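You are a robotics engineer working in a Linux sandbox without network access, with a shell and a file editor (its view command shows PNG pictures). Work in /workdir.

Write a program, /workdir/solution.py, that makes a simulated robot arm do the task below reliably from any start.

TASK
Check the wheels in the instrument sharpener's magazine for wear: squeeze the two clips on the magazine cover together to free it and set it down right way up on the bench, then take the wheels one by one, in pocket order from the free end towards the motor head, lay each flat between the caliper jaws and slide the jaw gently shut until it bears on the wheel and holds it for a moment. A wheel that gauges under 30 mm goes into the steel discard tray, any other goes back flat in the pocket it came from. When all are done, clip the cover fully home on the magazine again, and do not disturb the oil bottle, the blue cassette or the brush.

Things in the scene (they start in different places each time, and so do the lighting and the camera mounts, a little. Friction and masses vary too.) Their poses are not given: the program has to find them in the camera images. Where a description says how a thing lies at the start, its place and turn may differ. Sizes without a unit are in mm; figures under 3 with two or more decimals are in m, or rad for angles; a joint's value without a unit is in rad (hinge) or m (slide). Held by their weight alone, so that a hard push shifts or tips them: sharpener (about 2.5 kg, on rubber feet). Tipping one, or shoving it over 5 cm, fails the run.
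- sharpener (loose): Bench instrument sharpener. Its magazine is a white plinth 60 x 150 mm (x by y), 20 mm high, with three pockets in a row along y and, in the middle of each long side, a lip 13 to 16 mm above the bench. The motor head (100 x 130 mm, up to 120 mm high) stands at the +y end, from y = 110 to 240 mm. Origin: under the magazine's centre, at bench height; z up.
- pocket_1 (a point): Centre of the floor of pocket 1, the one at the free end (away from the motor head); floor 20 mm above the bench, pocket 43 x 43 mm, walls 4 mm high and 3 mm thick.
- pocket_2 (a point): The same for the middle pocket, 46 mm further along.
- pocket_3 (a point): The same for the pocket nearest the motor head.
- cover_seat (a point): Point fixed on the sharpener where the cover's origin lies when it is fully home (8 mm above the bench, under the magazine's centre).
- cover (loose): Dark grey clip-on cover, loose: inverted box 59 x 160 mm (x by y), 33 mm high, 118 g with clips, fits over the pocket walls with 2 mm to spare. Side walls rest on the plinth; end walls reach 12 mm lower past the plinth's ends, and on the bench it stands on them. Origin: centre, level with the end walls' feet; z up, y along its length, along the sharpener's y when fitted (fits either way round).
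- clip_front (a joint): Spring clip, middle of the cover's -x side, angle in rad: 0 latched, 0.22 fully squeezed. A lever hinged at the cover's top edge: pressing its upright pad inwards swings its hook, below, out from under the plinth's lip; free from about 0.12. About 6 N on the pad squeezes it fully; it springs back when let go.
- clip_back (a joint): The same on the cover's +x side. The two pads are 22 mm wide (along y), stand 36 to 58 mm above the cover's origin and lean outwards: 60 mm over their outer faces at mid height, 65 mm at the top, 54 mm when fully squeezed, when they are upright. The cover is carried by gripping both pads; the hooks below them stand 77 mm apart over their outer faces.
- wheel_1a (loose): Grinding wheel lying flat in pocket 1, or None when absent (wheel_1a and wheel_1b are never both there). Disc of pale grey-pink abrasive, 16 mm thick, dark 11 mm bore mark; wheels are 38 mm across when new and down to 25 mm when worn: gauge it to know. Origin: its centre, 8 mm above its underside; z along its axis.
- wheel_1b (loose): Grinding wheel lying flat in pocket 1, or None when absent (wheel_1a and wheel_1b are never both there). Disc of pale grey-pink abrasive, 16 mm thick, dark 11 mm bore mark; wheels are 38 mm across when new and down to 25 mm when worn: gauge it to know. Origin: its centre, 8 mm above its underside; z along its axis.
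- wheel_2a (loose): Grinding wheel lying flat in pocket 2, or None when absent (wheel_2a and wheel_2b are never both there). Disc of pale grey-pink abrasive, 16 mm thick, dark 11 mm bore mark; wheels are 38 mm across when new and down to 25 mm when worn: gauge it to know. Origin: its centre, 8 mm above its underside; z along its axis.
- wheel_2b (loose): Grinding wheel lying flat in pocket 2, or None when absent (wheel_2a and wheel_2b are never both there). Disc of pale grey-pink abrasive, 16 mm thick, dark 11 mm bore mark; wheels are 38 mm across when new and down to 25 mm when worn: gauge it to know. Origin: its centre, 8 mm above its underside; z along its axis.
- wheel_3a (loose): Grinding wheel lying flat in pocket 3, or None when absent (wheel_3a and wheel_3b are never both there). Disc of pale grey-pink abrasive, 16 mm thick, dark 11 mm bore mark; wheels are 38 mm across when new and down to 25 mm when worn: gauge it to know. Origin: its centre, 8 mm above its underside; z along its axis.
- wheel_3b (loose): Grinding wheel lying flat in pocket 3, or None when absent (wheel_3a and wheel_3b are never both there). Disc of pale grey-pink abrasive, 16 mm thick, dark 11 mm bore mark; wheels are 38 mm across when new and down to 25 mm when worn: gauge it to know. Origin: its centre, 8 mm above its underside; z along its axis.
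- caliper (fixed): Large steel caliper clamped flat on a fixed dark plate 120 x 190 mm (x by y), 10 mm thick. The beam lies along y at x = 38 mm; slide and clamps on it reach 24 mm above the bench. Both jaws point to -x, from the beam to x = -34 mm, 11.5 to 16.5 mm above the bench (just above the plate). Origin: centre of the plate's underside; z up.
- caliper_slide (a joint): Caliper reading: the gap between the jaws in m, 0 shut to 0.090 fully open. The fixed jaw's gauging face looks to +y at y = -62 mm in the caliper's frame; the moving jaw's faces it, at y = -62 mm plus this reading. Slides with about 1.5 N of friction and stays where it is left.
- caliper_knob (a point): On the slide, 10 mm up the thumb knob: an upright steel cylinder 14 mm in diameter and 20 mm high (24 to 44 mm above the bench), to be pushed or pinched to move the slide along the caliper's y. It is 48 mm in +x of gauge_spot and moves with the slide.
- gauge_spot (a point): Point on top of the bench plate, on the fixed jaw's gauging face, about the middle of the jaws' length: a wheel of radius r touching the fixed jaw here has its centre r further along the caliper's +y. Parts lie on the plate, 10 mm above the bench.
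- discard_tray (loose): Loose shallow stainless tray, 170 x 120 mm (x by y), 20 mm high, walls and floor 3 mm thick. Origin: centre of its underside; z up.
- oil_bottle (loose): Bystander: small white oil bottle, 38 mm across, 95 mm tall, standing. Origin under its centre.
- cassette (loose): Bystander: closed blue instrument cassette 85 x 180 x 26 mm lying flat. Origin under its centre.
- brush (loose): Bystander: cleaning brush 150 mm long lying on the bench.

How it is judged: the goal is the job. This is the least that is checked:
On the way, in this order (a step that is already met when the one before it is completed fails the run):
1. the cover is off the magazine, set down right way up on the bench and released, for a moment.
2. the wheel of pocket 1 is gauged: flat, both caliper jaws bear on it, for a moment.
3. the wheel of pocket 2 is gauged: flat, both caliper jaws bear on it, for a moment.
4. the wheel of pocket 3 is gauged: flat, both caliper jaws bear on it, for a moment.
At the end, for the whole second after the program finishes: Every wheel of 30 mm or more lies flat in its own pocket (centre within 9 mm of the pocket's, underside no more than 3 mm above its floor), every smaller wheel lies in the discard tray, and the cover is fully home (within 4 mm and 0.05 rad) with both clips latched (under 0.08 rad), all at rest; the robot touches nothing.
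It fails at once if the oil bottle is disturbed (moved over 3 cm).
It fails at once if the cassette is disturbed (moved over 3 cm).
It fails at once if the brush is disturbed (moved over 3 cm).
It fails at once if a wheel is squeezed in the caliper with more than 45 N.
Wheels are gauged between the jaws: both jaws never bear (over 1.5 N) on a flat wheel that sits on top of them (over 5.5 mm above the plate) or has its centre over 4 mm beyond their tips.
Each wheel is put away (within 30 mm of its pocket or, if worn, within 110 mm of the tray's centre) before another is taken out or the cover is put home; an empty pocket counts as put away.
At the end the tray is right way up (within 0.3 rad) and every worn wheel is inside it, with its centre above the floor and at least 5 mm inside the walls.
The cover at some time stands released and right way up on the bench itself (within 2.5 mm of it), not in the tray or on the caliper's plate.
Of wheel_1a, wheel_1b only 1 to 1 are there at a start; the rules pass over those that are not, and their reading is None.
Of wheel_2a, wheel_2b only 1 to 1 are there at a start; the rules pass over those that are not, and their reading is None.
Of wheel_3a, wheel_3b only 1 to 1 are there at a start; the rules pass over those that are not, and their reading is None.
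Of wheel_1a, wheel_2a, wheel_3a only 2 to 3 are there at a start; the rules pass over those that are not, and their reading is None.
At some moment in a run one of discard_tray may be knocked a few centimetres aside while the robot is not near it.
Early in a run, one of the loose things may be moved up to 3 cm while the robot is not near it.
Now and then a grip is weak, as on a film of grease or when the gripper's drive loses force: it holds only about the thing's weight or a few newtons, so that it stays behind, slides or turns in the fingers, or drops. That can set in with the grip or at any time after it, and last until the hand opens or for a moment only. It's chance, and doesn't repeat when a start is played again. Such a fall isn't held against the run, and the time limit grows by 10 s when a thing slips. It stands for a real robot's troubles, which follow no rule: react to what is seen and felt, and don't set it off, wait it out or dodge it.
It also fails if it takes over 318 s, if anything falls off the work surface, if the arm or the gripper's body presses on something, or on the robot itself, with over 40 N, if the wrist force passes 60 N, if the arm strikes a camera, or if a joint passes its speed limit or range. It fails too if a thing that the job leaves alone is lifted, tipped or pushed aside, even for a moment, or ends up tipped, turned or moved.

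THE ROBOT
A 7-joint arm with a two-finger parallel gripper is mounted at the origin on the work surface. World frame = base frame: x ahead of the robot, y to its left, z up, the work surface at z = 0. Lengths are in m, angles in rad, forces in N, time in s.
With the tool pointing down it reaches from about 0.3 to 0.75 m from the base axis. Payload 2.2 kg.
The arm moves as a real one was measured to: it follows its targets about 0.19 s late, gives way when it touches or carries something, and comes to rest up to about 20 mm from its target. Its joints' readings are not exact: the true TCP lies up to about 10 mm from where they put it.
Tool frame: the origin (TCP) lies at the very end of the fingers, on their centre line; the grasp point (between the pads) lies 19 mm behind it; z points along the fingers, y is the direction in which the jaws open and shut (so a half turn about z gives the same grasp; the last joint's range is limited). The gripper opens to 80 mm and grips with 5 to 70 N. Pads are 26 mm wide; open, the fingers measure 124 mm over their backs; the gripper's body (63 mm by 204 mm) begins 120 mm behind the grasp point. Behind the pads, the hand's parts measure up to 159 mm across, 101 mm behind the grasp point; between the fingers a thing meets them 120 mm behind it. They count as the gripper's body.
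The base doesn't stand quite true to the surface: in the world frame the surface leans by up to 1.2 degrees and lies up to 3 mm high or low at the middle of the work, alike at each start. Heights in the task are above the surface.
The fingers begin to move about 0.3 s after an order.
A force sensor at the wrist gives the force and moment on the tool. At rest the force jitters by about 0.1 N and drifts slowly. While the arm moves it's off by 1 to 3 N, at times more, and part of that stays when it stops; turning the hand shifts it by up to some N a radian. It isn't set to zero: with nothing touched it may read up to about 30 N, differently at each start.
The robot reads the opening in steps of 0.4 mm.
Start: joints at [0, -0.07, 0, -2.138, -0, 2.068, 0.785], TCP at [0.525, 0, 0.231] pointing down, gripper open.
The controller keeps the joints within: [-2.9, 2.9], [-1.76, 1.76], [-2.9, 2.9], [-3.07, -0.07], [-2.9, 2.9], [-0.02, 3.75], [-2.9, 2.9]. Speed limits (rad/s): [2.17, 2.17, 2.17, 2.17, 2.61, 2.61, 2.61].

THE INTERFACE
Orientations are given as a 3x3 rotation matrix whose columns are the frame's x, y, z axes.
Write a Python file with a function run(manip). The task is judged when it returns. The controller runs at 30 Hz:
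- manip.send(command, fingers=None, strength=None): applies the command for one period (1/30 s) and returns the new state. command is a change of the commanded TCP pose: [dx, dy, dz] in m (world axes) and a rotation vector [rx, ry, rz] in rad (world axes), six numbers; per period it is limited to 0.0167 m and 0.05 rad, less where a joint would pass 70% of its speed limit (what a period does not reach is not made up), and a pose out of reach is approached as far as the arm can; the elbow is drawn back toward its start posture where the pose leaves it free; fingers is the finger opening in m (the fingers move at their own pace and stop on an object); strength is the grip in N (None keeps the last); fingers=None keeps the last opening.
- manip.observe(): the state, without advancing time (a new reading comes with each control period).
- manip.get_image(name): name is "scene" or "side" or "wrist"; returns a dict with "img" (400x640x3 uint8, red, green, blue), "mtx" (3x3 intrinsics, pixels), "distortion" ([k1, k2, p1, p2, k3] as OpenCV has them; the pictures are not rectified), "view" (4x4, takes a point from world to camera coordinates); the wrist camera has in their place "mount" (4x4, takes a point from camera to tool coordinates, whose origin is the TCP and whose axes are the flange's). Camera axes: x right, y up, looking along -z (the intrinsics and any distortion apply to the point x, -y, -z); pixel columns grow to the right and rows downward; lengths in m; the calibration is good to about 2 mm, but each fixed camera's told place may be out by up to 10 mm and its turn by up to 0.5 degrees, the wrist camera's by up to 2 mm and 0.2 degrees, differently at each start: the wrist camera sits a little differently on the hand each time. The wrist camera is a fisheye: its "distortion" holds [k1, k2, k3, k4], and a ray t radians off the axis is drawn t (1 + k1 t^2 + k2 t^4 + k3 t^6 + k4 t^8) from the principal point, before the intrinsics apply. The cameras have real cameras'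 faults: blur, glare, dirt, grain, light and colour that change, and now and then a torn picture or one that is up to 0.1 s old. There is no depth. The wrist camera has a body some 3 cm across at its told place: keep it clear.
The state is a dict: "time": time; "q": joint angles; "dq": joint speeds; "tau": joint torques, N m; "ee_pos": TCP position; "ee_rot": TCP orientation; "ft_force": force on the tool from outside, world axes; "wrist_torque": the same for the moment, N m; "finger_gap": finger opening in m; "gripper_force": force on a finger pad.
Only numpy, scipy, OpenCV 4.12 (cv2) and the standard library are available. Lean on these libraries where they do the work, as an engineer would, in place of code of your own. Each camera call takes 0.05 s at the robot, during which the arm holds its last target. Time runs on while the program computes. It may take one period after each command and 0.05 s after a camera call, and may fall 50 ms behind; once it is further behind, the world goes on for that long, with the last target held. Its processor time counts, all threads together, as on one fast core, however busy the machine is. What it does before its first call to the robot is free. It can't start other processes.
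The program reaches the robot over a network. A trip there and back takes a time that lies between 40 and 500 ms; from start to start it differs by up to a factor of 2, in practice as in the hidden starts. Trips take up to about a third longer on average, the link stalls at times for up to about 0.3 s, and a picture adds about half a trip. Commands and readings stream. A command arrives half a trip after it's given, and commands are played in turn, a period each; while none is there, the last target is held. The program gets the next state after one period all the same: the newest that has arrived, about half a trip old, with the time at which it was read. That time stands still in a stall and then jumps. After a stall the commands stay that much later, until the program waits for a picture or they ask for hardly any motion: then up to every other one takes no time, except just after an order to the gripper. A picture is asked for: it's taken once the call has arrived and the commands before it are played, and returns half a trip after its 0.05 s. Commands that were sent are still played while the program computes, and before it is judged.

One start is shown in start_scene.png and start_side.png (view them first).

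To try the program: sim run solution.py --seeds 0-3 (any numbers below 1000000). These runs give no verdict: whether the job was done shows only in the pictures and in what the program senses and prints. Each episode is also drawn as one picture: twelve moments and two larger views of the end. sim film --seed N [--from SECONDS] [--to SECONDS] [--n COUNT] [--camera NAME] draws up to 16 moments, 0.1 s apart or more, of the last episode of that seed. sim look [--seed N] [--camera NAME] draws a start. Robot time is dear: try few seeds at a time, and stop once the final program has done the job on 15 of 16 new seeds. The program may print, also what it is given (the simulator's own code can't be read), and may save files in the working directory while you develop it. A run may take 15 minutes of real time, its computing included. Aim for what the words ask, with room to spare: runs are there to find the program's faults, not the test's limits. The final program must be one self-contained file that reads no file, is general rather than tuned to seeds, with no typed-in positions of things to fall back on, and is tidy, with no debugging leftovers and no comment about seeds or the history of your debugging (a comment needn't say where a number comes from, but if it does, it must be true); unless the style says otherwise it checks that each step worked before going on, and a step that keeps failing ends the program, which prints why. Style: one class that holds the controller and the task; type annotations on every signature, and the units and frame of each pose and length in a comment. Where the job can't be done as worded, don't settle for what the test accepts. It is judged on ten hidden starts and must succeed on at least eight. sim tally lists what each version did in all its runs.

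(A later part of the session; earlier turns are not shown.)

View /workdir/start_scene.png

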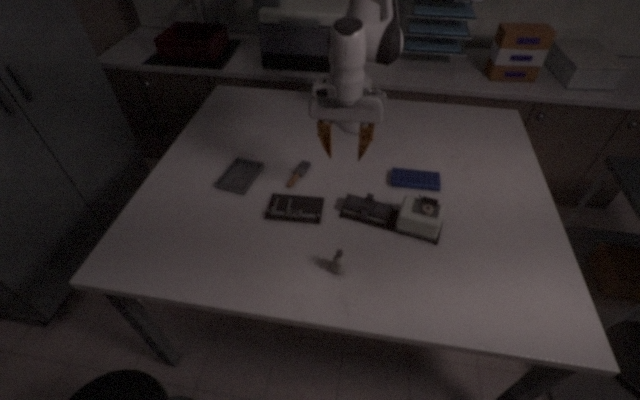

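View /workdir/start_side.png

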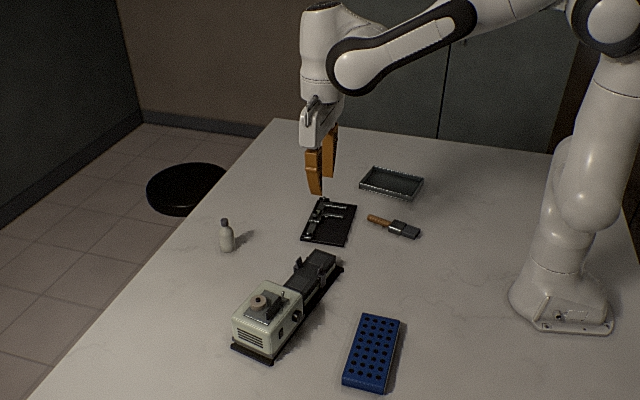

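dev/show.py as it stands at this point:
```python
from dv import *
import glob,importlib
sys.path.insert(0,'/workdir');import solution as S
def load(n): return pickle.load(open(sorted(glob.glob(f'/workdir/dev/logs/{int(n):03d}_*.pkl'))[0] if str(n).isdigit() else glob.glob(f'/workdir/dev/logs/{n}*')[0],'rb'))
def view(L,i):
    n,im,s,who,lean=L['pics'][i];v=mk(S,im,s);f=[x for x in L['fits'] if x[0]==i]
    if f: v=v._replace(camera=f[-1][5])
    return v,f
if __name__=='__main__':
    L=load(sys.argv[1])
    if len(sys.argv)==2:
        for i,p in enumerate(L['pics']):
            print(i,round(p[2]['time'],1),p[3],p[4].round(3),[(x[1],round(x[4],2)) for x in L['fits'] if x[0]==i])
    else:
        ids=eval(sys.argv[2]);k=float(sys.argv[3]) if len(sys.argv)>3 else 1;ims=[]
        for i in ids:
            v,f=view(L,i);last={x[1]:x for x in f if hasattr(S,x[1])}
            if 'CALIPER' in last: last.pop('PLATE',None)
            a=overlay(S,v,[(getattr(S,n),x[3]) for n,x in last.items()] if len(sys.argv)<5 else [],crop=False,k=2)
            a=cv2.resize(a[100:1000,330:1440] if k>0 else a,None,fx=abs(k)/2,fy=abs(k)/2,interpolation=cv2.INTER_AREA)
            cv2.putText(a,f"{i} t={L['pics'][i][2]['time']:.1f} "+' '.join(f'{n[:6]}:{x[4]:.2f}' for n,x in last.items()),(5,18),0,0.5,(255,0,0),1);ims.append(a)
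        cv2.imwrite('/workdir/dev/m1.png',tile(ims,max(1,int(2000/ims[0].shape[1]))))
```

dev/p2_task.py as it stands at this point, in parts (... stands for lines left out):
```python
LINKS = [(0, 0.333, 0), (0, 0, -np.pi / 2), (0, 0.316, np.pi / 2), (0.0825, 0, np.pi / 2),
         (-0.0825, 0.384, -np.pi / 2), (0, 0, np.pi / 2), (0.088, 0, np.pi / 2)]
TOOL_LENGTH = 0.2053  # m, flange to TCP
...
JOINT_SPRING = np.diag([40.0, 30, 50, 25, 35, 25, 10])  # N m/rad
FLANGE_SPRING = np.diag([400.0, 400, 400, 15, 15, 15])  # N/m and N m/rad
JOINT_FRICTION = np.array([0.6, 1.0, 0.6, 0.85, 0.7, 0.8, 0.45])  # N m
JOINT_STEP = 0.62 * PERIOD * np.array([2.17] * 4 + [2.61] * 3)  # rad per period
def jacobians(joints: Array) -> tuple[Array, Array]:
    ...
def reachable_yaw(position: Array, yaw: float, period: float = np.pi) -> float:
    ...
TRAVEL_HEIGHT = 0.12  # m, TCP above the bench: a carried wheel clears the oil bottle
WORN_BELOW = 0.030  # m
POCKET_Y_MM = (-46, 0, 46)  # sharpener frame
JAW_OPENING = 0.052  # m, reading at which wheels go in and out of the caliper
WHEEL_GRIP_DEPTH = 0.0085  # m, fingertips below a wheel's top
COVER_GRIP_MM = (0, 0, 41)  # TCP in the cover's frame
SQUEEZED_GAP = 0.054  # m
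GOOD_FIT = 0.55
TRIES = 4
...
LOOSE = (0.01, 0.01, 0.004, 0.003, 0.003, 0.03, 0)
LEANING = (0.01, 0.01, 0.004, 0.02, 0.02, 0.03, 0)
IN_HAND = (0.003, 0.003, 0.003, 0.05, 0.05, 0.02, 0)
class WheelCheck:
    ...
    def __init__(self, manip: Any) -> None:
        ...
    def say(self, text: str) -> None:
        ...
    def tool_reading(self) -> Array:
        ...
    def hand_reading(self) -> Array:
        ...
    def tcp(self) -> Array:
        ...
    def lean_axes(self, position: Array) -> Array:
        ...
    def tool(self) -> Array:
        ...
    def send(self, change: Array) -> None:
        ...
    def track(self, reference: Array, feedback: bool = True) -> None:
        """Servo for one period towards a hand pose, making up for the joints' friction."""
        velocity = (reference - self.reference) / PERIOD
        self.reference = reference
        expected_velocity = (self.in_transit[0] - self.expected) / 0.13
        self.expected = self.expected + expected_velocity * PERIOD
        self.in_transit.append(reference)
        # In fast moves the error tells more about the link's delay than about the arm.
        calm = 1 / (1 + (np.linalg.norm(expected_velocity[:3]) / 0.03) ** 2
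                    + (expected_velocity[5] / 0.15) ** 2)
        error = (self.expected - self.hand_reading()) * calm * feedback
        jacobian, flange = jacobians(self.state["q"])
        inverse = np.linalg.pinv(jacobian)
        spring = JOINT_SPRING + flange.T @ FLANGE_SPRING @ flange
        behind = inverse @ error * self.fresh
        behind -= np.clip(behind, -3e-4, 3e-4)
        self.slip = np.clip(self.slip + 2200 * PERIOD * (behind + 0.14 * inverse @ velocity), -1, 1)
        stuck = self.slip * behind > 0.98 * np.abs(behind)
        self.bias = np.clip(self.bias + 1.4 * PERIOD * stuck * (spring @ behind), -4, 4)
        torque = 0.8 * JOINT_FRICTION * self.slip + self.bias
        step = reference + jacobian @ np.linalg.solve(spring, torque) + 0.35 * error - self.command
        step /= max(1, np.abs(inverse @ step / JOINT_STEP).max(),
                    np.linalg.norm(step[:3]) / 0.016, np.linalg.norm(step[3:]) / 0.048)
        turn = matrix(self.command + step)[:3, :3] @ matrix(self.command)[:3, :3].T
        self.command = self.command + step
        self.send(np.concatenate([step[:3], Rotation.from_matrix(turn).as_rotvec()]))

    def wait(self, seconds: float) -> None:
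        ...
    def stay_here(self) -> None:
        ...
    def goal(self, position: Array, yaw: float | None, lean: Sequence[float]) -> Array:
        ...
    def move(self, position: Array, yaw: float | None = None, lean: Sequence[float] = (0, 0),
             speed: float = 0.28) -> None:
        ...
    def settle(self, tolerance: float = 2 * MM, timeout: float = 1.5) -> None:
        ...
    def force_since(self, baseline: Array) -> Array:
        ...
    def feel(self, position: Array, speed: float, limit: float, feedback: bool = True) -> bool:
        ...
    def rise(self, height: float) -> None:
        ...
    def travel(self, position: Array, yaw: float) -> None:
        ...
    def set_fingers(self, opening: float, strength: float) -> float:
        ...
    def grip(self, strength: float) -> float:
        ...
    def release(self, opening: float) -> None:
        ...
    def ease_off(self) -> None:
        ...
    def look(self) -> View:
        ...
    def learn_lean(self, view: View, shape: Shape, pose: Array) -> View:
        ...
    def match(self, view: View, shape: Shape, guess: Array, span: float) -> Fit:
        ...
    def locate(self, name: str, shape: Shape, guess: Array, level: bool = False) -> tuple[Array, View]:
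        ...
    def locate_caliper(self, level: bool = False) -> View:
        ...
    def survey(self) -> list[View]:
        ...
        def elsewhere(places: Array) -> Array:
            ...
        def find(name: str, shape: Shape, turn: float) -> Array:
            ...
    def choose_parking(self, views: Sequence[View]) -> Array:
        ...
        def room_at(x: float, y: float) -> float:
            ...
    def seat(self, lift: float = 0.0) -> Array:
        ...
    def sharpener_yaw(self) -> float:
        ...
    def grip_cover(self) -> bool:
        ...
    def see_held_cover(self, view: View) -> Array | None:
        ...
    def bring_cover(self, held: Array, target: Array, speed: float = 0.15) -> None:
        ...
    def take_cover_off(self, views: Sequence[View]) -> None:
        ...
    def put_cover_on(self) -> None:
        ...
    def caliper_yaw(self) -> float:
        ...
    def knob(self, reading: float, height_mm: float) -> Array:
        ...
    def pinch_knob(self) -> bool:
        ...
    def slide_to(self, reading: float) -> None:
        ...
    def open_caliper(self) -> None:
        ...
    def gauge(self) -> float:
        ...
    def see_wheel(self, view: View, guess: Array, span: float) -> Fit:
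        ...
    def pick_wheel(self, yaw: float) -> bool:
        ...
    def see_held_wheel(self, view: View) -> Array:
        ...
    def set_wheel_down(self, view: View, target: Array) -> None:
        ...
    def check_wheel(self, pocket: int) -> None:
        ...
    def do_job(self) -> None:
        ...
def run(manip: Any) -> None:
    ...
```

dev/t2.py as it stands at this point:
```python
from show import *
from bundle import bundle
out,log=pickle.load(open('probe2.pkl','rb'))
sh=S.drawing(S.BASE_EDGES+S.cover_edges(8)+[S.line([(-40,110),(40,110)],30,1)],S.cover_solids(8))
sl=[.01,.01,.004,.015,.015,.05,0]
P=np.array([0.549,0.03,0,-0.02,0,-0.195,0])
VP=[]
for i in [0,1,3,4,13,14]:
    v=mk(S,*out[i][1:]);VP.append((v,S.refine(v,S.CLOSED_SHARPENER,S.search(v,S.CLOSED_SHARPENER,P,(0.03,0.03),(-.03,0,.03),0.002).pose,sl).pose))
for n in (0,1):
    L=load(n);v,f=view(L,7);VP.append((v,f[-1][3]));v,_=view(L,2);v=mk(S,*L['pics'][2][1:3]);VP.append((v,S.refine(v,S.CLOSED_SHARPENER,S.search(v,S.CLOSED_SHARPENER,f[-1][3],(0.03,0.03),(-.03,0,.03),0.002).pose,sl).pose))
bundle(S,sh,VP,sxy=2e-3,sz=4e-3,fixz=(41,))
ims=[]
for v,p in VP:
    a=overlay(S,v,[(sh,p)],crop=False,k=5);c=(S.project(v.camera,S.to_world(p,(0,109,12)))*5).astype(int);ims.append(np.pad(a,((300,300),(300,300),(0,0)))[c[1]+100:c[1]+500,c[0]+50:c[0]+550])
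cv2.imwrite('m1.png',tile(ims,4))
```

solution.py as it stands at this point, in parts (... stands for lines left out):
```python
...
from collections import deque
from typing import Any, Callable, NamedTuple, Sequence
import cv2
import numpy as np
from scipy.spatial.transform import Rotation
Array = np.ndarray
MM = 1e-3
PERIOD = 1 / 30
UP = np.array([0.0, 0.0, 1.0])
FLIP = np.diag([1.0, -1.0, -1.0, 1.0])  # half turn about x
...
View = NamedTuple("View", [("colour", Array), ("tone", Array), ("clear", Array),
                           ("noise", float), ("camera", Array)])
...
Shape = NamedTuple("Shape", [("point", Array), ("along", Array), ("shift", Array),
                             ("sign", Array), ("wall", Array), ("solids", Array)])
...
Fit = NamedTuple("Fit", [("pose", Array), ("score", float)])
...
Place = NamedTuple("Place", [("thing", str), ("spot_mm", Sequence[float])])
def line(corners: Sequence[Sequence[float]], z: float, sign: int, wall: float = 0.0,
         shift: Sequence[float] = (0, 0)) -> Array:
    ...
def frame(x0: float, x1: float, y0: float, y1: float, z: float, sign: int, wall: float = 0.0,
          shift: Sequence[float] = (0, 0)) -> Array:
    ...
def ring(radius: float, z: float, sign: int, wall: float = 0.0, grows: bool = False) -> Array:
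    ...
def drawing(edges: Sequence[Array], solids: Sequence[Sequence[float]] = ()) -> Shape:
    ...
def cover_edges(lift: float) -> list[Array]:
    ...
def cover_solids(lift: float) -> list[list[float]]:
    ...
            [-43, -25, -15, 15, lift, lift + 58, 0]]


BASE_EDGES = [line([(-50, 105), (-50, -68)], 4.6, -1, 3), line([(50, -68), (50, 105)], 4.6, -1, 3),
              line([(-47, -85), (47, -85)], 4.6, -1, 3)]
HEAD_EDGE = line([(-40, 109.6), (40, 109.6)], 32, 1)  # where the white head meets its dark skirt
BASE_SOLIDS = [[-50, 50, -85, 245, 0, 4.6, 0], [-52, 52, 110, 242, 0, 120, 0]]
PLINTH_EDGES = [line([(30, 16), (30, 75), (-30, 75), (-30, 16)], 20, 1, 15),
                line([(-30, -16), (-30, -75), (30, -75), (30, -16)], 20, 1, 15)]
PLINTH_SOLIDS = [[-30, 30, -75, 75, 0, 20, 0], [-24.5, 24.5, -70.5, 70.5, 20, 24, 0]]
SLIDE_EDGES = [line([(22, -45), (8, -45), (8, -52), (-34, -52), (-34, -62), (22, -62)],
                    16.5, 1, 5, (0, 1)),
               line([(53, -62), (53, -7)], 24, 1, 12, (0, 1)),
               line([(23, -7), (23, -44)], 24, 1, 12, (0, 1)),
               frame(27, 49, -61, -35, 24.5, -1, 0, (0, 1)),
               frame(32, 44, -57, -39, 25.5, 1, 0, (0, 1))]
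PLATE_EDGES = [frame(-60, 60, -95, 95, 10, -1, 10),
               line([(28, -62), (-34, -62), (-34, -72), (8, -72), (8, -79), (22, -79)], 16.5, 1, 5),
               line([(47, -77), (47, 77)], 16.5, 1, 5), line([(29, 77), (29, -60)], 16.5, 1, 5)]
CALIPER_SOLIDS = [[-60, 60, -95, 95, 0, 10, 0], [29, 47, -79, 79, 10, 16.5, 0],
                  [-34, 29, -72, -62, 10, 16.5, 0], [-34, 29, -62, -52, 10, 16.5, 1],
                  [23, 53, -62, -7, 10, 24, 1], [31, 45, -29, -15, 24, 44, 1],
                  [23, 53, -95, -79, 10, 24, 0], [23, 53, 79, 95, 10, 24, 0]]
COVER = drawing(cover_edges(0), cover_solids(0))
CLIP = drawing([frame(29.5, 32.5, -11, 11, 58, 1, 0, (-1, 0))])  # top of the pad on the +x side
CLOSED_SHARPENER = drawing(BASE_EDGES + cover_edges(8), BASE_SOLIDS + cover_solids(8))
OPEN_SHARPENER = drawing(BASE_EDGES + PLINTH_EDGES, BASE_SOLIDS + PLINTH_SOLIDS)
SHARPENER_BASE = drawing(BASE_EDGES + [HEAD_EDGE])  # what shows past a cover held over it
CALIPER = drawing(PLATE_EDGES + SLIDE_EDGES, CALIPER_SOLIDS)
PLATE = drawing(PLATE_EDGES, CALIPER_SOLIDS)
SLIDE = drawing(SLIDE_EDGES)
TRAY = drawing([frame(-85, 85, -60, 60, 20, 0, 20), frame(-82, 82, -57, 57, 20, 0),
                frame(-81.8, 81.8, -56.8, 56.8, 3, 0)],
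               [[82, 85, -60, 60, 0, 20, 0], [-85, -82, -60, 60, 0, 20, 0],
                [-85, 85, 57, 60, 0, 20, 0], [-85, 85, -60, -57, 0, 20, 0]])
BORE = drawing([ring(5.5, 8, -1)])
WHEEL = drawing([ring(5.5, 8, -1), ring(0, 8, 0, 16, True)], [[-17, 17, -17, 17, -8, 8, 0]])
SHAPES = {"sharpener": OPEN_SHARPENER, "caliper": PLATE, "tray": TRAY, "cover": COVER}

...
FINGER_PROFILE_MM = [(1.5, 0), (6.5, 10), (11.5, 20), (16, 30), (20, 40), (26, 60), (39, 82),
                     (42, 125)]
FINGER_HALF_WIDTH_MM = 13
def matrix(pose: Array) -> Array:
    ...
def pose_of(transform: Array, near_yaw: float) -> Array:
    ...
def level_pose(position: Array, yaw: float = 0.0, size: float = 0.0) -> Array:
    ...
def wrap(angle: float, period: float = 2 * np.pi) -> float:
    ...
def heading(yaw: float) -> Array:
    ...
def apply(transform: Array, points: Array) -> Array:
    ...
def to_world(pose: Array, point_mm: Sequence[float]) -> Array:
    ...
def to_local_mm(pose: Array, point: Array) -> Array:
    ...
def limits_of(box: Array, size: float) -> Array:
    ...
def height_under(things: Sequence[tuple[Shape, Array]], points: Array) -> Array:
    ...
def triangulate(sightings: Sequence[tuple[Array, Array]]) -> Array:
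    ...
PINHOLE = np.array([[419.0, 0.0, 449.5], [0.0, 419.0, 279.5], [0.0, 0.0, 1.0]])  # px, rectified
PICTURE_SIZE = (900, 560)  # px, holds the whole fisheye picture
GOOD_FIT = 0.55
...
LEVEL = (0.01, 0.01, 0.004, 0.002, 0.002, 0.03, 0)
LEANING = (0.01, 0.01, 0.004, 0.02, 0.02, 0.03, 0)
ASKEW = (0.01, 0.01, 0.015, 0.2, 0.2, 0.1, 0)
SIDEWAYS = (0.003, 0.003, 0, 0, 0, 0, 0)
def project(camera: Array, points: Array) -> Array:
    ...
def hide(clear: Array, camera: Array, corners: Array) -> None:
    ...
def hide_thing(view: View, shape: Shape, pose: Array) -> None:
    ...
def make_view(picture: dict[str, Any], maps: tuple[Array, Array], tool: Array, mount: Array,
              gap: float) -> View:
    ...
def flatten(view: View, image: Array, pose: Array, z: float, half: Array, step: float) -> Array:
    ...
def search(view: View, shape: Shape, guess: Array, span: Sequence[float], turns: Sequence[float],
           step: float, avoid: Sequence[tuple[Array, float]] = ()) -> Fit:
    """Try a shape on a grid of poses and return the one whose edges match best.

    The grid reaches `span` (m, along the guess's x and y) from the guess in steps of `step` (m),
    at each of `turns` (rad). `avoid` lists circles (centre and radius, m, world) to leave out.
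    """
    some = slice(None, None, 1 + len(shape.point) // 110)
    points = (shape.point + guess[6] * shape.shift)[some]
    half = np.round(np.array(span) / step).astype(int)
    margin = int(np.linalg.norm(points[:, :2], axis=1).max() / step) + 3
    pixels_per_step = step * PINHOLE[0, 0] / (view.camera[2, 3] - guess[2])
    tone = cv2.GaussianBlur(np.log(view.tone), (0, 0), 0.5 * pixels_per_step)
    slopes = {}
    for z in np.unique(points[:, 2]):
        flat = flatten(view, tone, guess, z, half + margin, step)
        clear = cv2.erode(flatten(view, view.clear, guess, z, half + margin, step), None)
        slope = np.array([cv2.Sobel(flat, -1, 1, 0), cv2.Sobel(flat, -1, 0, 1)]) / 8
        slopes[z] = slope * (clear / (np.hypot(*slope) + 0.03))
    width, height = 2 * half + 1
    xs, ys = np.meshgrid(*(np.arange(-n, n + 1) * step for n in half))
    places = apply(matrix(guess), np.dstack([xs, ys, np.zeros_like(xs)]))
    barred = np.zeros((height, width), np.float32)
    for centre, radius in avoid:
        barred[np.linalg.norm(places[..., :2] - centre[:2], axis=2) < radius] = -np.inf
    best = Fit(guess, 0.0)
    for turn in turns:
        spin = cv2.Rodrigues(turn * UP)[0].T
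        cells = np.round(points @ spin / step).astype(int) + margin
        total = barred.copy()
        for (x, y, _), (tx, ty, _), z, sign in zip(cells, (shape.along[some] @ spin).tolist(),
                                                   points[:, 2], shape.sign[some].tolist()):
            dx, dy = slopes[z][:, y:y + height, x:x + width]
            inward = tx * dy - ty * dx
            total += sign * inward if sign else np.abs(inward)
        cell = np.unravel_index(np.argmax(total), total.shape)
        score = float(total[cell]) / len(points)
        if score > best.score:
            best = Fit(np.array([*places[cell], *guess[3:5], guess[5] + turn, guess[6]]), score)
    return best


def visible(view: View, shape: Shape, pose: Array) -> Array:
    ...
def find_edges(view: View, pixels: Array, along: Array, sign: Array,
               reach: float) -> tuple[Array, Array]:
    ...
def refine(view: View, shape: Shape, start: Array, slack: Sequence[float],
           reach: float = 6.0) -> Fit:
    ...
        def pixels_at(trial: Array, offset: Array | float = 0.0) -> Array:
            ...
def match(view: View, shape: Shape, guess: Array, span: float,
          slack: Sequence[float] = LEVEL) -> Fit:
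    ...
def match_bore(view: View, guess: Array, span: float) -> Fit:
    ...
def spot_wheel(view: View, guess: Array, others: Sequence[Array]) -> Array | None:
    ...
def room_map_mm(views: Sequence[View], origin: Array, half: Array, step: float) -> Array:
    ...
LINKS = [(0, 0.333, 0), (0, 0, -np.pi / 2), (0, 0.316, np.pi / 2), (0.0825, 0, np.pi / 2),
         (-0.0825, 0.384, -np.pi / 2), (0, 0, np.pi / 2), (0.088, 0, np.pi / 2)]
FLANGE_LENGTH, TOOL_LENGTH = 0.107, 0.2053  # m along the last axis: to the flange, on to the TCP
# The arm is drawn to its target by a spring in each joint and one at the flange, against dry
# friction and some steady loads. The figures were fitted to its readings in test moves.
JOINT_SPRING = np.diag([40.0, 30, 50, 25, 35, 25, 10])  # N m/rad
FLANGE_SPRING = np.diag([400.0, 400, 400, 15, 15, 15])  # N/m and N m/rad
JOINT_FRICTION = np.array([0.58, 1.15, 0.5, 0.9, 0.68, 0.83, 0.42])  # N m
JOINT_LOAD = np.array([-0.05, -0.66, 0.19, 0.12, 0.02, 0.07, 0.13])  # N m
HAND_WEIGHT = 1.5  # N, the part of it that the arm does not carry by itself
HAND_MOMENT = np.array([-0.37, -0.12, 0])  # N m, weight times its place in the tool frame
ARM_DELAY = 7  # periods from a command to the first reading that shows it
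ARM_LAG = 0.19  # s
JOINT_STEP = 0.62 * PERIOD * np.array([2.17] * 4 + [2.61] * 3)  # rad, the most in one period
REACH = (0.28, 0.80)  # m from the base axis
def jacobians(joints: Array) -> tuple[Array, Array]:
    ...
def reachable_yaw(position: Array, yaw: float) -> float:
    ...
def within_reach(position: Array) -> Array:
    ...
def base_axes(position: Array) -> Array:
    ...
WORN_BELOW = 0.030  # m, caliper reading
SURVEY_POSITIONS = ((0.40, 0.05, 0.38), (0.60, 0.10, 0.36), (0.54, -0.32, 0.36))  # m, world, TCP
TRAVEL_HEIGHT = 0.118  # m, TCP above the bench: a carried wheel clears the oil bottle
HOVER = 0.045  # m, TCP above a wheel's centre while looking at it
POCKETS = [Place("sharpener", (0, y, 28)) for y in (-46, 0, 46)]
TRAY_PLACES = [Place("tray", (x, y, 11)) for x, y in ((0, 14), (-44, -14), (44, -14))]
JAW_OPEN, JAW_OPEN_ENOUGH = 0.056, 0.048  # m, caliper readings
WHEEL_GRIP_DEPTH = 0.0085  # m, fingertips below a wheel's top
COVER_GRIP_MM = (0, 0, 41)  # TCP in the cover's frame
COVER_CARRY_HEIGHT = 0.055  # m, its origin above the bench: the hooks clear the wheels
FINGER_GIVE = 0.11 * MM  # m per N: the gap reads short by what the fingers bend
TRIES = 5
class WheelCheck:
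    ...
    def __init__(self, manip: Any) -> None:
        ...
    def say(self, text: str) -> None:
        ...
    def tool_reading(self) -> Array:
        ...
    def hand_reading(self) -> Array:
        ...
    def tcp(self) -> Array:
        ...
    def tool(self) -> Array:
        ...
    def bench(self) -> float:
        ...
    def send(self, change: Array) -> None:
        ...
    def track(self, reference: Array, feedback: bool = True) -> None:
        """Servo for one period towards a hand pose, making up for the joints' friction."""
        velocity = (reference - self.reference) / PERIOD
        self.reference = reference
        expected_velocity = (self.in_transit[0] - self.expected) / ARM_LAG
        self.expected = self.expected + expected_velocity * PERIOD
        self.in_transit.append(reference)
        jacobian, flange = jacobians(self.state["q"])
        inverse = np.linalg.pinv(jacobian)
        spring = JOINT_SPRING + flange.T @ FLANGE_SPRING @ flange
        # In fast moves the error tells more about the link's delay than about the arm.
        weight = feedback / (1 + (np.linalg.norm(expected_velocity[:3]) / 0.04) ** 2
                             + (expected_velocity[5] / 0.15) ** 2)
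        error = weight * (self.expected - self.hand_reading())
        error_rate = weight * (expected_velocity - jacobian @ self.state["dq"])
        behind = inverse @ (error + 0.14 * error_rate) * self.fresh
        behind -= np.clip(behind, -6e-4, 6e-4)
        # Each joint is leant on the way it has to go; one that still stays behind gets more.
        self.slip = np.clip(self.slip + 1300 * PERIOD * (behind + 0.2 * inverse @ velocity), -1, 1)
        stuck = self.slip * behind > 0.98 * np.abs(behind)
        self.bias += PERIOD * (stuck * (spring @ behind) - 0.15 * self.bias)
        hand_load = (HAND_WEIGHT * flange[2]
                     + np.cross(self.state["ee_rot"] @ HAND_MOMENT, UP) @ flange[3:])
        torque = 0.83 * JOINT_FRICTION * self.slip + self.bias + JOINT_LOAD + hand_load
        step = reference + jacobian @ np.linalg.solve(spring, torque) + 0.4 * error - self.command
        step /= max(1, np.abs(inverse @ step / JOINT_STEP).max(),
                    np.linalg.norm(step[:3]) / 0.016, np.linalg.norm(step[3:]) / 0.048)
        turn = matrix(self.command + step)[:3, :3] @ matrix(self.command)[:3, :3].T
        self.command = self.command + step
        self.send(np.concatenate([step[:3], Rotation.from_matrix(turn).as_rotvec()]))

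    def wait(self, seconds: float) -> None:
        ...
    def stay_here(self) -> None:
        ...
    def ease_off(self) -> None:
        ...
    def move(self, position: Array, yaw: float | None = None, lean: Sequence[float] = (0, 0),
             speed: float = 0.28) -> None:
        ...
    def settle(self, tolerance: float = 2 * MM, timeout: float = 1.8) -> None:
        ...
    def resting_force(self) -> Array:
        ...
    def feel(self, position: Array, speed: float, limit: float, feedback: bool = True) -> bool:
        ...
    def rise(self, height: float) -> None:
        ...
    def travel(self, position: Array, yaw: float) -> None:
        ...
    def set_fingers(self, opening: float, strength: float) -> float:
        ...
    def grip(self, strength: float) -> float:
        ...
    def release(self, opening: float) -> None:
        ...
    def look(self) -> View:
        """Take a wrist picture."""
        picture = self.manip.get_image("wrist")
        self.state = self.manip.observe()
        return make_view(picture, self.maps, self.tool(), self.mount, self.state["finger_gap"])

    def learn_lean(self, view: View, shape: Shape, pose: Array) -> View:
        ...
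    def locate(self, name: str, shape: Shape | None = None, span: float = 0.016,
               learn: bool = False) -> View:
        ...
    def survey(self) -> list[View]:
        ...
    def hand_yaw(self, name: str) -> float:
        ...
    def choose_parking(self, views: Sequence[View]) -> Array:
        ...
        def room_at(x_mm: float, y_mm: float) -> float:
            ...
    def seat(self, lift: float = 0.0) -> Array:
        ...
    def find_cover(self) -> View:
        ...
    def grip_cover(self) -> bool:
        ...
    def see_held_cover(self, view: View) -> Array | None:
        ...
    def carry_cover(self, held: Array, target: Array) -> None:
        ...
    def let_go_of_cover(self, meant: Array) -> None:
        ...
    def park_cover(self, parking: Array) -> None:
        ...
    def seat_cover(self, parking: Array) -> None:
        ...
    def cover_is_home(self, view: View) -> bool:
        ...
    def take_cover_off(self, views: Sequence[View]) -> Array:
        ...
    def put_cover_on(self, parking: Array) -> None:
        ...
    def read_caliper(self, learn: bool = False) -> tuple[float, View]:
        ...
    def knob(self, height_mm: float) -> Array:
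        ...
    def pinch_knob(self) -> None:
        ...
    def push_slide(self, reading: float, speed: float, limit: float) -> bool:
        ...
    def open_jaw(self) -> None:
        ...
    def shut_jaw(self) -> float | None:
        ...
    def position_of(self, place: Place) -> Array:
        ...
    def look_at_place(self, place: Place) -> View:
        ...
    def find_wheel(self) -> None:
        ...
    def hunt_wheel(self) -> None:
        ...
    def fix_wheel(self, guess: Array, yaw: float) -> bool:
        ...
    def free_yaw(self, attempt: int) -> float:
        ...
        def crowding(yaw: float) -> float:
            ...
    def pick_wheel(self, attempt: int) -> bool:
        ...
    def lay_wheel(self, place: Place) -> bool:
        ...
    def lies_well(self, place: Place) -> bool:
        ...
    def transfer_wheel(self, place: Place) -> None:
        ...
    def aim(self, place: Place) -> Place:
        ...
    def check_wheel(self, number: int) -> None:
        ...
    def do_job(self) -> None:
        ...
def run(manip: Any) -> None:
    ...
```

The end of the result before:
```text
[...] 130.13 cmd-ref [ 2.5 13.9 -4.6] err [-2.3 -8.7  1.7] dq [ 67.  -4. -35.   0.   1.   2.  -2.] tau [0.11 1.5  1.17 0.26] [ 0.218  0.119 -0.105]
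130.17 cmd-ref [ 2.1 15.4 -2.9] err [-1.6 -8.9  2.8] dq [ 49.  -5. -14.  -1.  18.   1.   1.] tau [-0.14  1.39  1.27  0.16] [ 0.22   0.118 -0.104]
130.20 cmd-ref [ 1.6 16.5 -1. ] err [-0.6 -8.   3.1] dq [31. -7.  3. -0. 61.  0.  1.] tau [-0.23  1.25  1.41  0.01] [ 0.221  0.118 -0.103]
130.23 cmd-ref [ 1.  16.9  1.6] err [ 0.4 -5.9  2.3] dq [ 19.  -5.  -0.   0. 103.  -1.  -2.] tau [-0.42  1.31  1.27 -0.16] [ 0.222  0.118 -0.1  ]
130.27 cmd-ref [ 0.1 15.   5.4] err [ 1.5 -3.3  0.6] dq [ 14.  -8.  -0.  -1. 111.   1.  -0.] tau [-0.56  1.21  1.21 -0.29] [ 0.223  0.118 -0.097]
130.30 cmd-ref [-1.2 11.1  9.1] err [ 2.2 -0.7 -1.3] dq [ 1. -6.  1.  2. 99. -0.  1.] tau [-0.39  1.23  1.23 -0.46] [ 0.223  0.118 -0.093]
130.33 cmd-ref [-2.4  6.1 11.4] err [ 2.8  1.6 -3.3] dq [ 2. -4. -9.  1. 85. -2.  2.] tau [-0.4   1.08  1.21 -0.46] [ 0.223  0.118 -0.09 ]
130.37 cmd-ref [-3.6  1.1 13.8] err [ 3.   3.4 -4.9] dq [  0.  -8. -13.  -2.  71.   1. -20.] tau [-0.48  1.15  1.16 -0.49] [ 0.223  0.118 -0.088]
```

```bash
cd /workdir; cat > dev/ed.py <<'E'
def edit(pairs,fn='/workdir/solution.py'):
    s=open(fn).read()
    for a,b in pairs:
        assert s.count(a)==1,(s.count(a),a)
        s=s.replace(a,b)
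    open(fn,'w').write(s)
E
cd dev; python3 - <<'E'
from ed import edit
edit([
('''        # Each joint is leant on the way it has to go; one that still stays behind gets more.
        self.slip = np.clip(self.slip + 1300 * PERIOD * (behind + 0.2 * inverse @ velocity), -1, 1)
''','''        # Each joint is leant on the way it has to go, counting the elbow's drift, which leaves
        # the hand where it is. One that still stays behind gets more.
        drift = self.state["dq"] - inverse @ jacobian @ self.state["dq"]
        urge = behind + 0.2 * inverse @ velocity + 0.4 * drift
        self.slip = np.clip(self.slip + 1300 * PERIOD * urge, -1, 1)
'''),
("0.83 * JOINT_FRICTION","0.8 * JOINT_FRICTION"),
("np.array([0.58, 1.15, 0.5, 0.9, 0.68, 0.83, 0.42])","np.array([0.55, 1.18, 0.45, 0.92, 0.6, 0.85, 0.43])"),
('''        """Take a wrist picture."""
        picture = self.manip.get_image("wrist")
        self.state = self.manip.observe()
''','''        """Take a wrist picture; again if the hand moved meanwhile, as a picture may be old."""
        for _ in range(4):
            before = self.tcp()
            picture = self.manip.get_image("wrist")
            self.state = self.manip.observe()
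            if np.linalg.norm(self.tcp() - before) < 0.8 * MM:
                break
'''),
('''frame(-85, 85, -60, 60, 20, 0, 20), frame(-82, 82, -57, 57, 20, 0),
                frame(-81.8, 81.8, -56.8, 56.8, 3, 0)],''','''frame(-85, 85, -60, 60, 20, -1, 20), frame(-81.8, 81.8, -56.8, 56.8, 3, 1)],'''),
('''PLINTH_EDGES = [line([(30, 16), (30, 75), (-30, 75), (-30, 16)], 20, 1, 15),
                line([(-30, -16), (-30, -75), (30, -75), (30, -16)], 20, 1, 15)]
PLINTH_SOLIDS = [[-30, 30, -75, 75, 0, 20, 0],''','''PLINTH_EDGES = [line([(30, 16), (30, 75), (-30, 75), (-30, 16)], 20, 1, 15),
                line([(-30, -16), (-30, -75)], 20, 1, 15), line([(30, -75), (30, -16)], 20, 1, 15),
                line([(-30, -75), (30, -75)], 20, 0, 15)]
PLINTH_SOLIDS = [[-31, 31, -76.5, 76.5, 0, 20, 0],'''),
])
E
cat > t4.py <<'E'
from show import *
L=load(2);g=[x for x in L['fits'] if x[1]=='TRAY'];ims=[]
out,_=pickle.load(open('probe2.pkl','rb'))
VG=[(view(L,i)[0],g[0][3]) for i in (3,18,19,20,21,22)]+[(mk(S,*out[i][1:]),np.array([0.4528,-0.4595,-0.005,0,0,2.27,0])) for i in (11,12)]
VG[0]=(mk(S,*L['pics'][3][1:3]),g[0][3])
for v,p in VG:
    t=time.process_time();f=S.match(v,S.TRAY,p,0.09);print(f,time.process_time()-t);ims.append(cv2.resize(overlay(S,v,[(S.TRAY,f.pose)]),None,fx=.47,fy=.47,interpolation=cv2.INTER_AREA))
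cv2.imwrite('m1.png',tile(ims,4))
for i in (11,23,30,31,32):
    v,f=view(L,i);print(i,f[0][3],S.match(v,S.OPEN_SHARPENER,f[0][3],0.016))
E
python3 t4.py
```

View /workdir/dev/m1.png

```text
Fit(pose=array([ 0.4302, -0.4534,  0.0071, -0.0004, -0.    , -1.4306,  0.    ]), score=0.5658968854462268) 0.02328526799999997
Fit(pose=array([ 0.4104, -0.4807,  0.0039,  0.0002, -0.0008, -1.4164,  0.    ]), score=0.36065573770491804) 0.02441579000000016
Fit(pose=array([ 0.4107, -0.4804,  0.0039,  0.0002, -0.001 , -1.4148,  0.    ]), score=0.36363636363636365) 0.024463141999999882
Fit(pose=array([ 0.4097, -0.4813,  0.003 ,  0.    , -0.001 , -1.4201,  0.    ]), score=0.48484848484848486) 0.024219278999999982
Fit(pose=array([ 0.4096, -0.4889,  0.0021, -0.0005, -0.0009, -1.4199,  0.    ]), score=0.9271523178807947) 0.02386930899999995
Fit(pose=array([ 0.4088, -0.4876, -0.0014, -0.0001,  0.0002, -1.4962,  0.    ]), score=0.42016806722689076) 0.02328859900000002
Fit(pose=array([ 0.455 , -0.4663, -0.0059,  0.0007, -0.0006,  2.2742,  0.    ]), score=0.2929936305732484) 0.02339329900000009
Fit(pose=array([ 0.4513, -0.4647, -0.0018,  0.0011,  0.0009,  2.272 ,  0.    ]), score=0.5136363636363637) 0.02421950000000006
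11 [ 0.6321  0.2123  0.0023 -0.0011 -0.0021  0.0812  0.    ] Fit(pose=array([ 0.6323,  0.2093,  0.0018, -0.0011, -0.0035,  0.0812,  0.    ]), score=0.5245901639344263)
23 [ 0.6347  0.2088  0.0016 -0.0005 -0.0016  0.0774  0.    ] Fit(pose=array([ 0.6347,  0.2088,  0.0015, -0.0007, -0.0031,  0.0773,  0.    ]), score=0.853156059294882)
30 [ 0.6346  0.2101  0.0021 -0.0005 -0.0015  0.0835  0.    ] Fit(pose=array([ 0.6346,  0.2101,  0.002 , -0.0007, -0.0028,  0.0838,  0.    ]), score=0.9709971446417478)
31 [ 0.6332  0.2123  0.0021 -0.0005 -0.0017  0.0796  0.    ] Fit(pose=array([ 0.6333,  0.2123,  0.0021, -0.0006, -0.0032,  0.0804,  0.    ]), score=0.9537545974782012)
32 [ 0.6347  0.2128  0.0027  0.0002 -0.0014  0.0768  0.    ] Fit(pose=array([ 0.6346,  0.2129,  0.0027,  0.0004, -0.0026,  0.0768,  0.    ]), score=0.6791189659472577)
```

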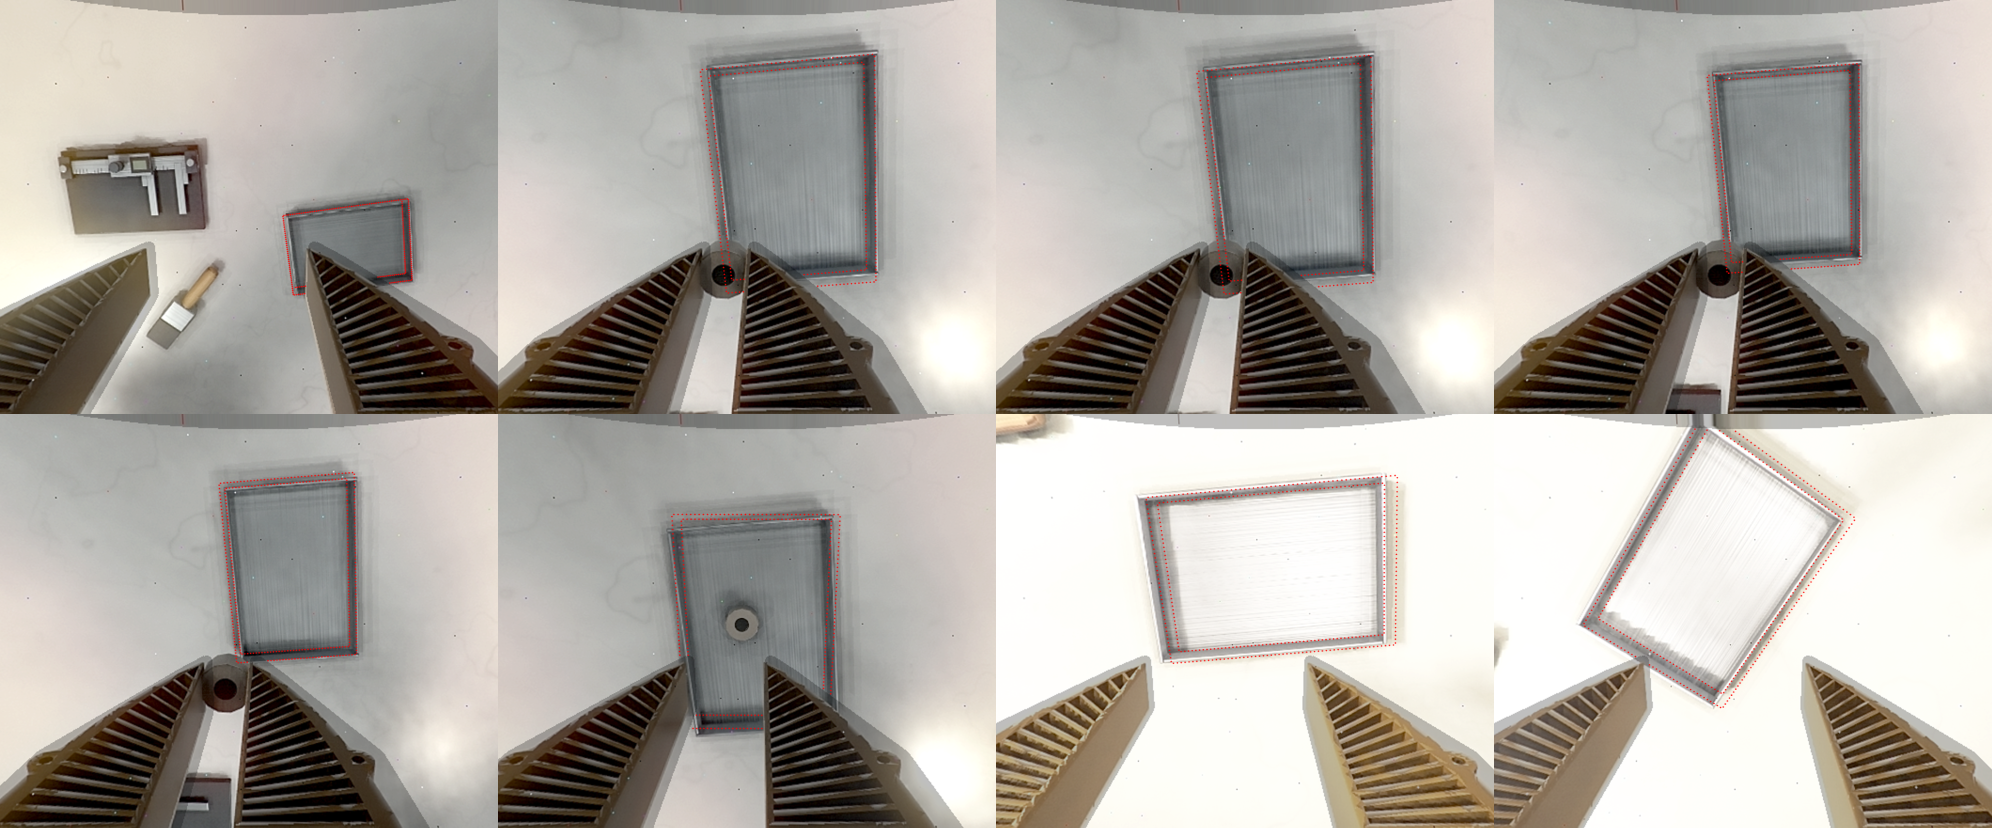

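```bash
cd /workdir/dev; python3 - <<'E'
from ed import edit
edit([
('''frame(-85, 85, -60, 60, 20, -1, 20), frame(-81.8, 81.8, -56.8, 56.8, 3, 1)],''','''frame(-83.5, 83.5, -58.5, 58.5, 20, -1)],'''),
('''line([(30, -75), (30, -16)], 20, 1, 15),
                line([(-30, -75), (30, -75)], 20, 0, 15)]''','''line([(30, -75), (30, -16)], 20, 1, 15)]'''),
("step: float, avoid: Sequence[tuple[Array, float]] = ()) -> Fit:","step: float, avoid: Sequence[tuple[Array, float]] = (), faint: float = 0.03) -> Fit:"),
("(centre and radius, m, world) to leave out.\n","(centre and radius, m, world) to leave out.\n    An edge with a relative slope of `faint` per step counts half.\n"),
("(np.hypot(*slope) + 0.03)","(np.hypot(*slope) + faint)"),
])
E
cat > t4.py <<'E'
from show import *
L=load(2);g=[x for x in L['fits'] if x[1]=='TRAY'];ims=[]
out,_=pickle.load(open('probe2.pkl','rb'))
p0=g[0][3].copy();p0[2]=-0.002
VG=[(view(L,i)[0],p0) for i in (3,18,19,20,21,22)]+[(mk(S,*out[i][1:]),np.array([0.4528,-0.4595,-0.002,0,0,2.27,0])) for i in (11,12)]
VG[0]=(mk(S,*L['pics'][3][1:3]),p0)
for v,p in VG:
    for c in (0.03,0.08,0.2):
        f=S.search(v,S.TRAY,p,(0.09,0.09),np.arange(-0.4,0.41,0.04),0.003,faint=c);f2=S.search(v,S.TRAY,p,(0.09,0.09),np.arange(-0.4,0.41,0.04),0.003,[(f.pose,0.012)],faint=c);print(c,f.pose[[0,1,5]],round(f.score,2),round(f2.score,2),end=' | ')
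        if c==0.08: ims.append(cv2.resize(overlay(S,v,[(S.TRAY,f.pose)]),None,fx=.47,fy=.47,interpolation=cv2.INTER_AREA))
    print()
cv2.imwrite('m1.png',tile(ims,4))
for i in (11,23,30,31,32):
    v,f=view(L,i);print(i,f[0][3],S.match(v,S.OPEN_SHARPENER,f[0][3],0.016))
E
python3 t4.py
```

View /workdir/dev/m1.png

```text
0.03 [ 0.4345 -0.4559 -1.438 ] 0.59 0.47 | 0.08 [ 0.4345 -0.4559 -1.438 ] 0.48 0.37 | 0.2 [ 0.4345 -0.4559 -1.438 ] 0.33 0.26 | 
0.03 [ 0.4087 -0.4896 -1.438 ] 0.67 0.45 | 0.08 [ 0.4087 -0.4896 -1.438 ] 0.52 0.35 | 0.2 [ 0.4087 -0.4896 -1.438 ] 0.34 0.23 | 
0.03 [ 0.4087 -0.4896 -1.438 ] 0.66 0.45 | 0.08 [ 0.4087 -0.4896 -1.438 ] 0.5 0.34 | 0.2 [ 0.4117 -0.4892 -1.438 ] 0.33 0.23 | 
0.03 [ 0.4087 -0.4896 -1.438 ] 0.7 0.46 | 0.08 [ 0.4087 -0.4896 -1.438 ] 0.55 0.34 | 0.2 [ 0.4087 -0.4896 -1.438 ] 0.37 0.22 | 
0.03 [ 0.4057 -0.49   -1.438 ] 0.74 0.47 | 0.08 [ 0.4057 -0.49   -1.438 ] 0.57 0.35 | 0.2 [ 0.4087 -0.4896 -1.438 ] 0.39 0.24 | 
0.03 [ 0.4057 -0.49   -1.398 ] 0.6 0.44 | 0.08 [ 0.4087 -0.4896 -1.398 ] 0.47 0.33 | 0.2 [ 0.4087 -0.4896 -1.398 ] 0.31 0.22 | 
0.03 [ 0.4509 -0.4572  2.27  ] 0.8 0.46 | 0.08 [ 0.4547 -0.4618  2.27  ] 0.61 0.34 | 0.2 [ 0.4547 -0.4618  2.27  ] 0.41 0.23 | 
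0.03 [ 0.4524 -0.4637  2.27  ] 0.7 0.46 | 0.08 [ 0.4524 -0.4637  2.27  ] 0.56 0.38 | 0.2 [ 0.4524 -0.4637  2.27  ] 0.39 0.27 | 
11 [ 0.6321  0.2123  0.0023 -0.0011 -0.0021  0.0812  0.    ] Fit(pose=array([ 0.6321,  0.2123,  0.0022, -0.0022, -0.0038,  0.0814,  0.    ]), score=0.9761904761904762)
23 [ 0.6347  0.2088  0.0016 -0.0005 -0.0016  0.0774  0.    ] Fit(pose=array([ 0.6348,  0.2088,  0.0017, -0.0013, -0.0033,  0.0775,  0.    ]), score=0.9048392233432089)
30 [ 0.6346  0.2101  0.0021 -0.0005 -0.0015  0.0835  0.    ] Fit(pose=array([ 0.6346,  0.2101,  0.002 , -0.0005, -0.0027,  0.0838,  0.    ]), score=0.9486004535850506)
31 [ 0.6332  0.2123  0.0021 -0.0005 -0.0017  0.0796  0.    ] Fit(pose=array([ 0.6358,  0.2126,  0.011 , -0.0011, -0.002 ,  0.0812,  0.    ]), score=0.6119402985074627)
32 [ 0.6347  0.2128  0.0027  0.0002 -0.0014  0.0768  0.    ] Fit(pose=array([ 0.6347,  0.2116,  0.0028,  0.0003, -0.0028,  0.0767,  0.    ]), score=0.7495888556243793)
```

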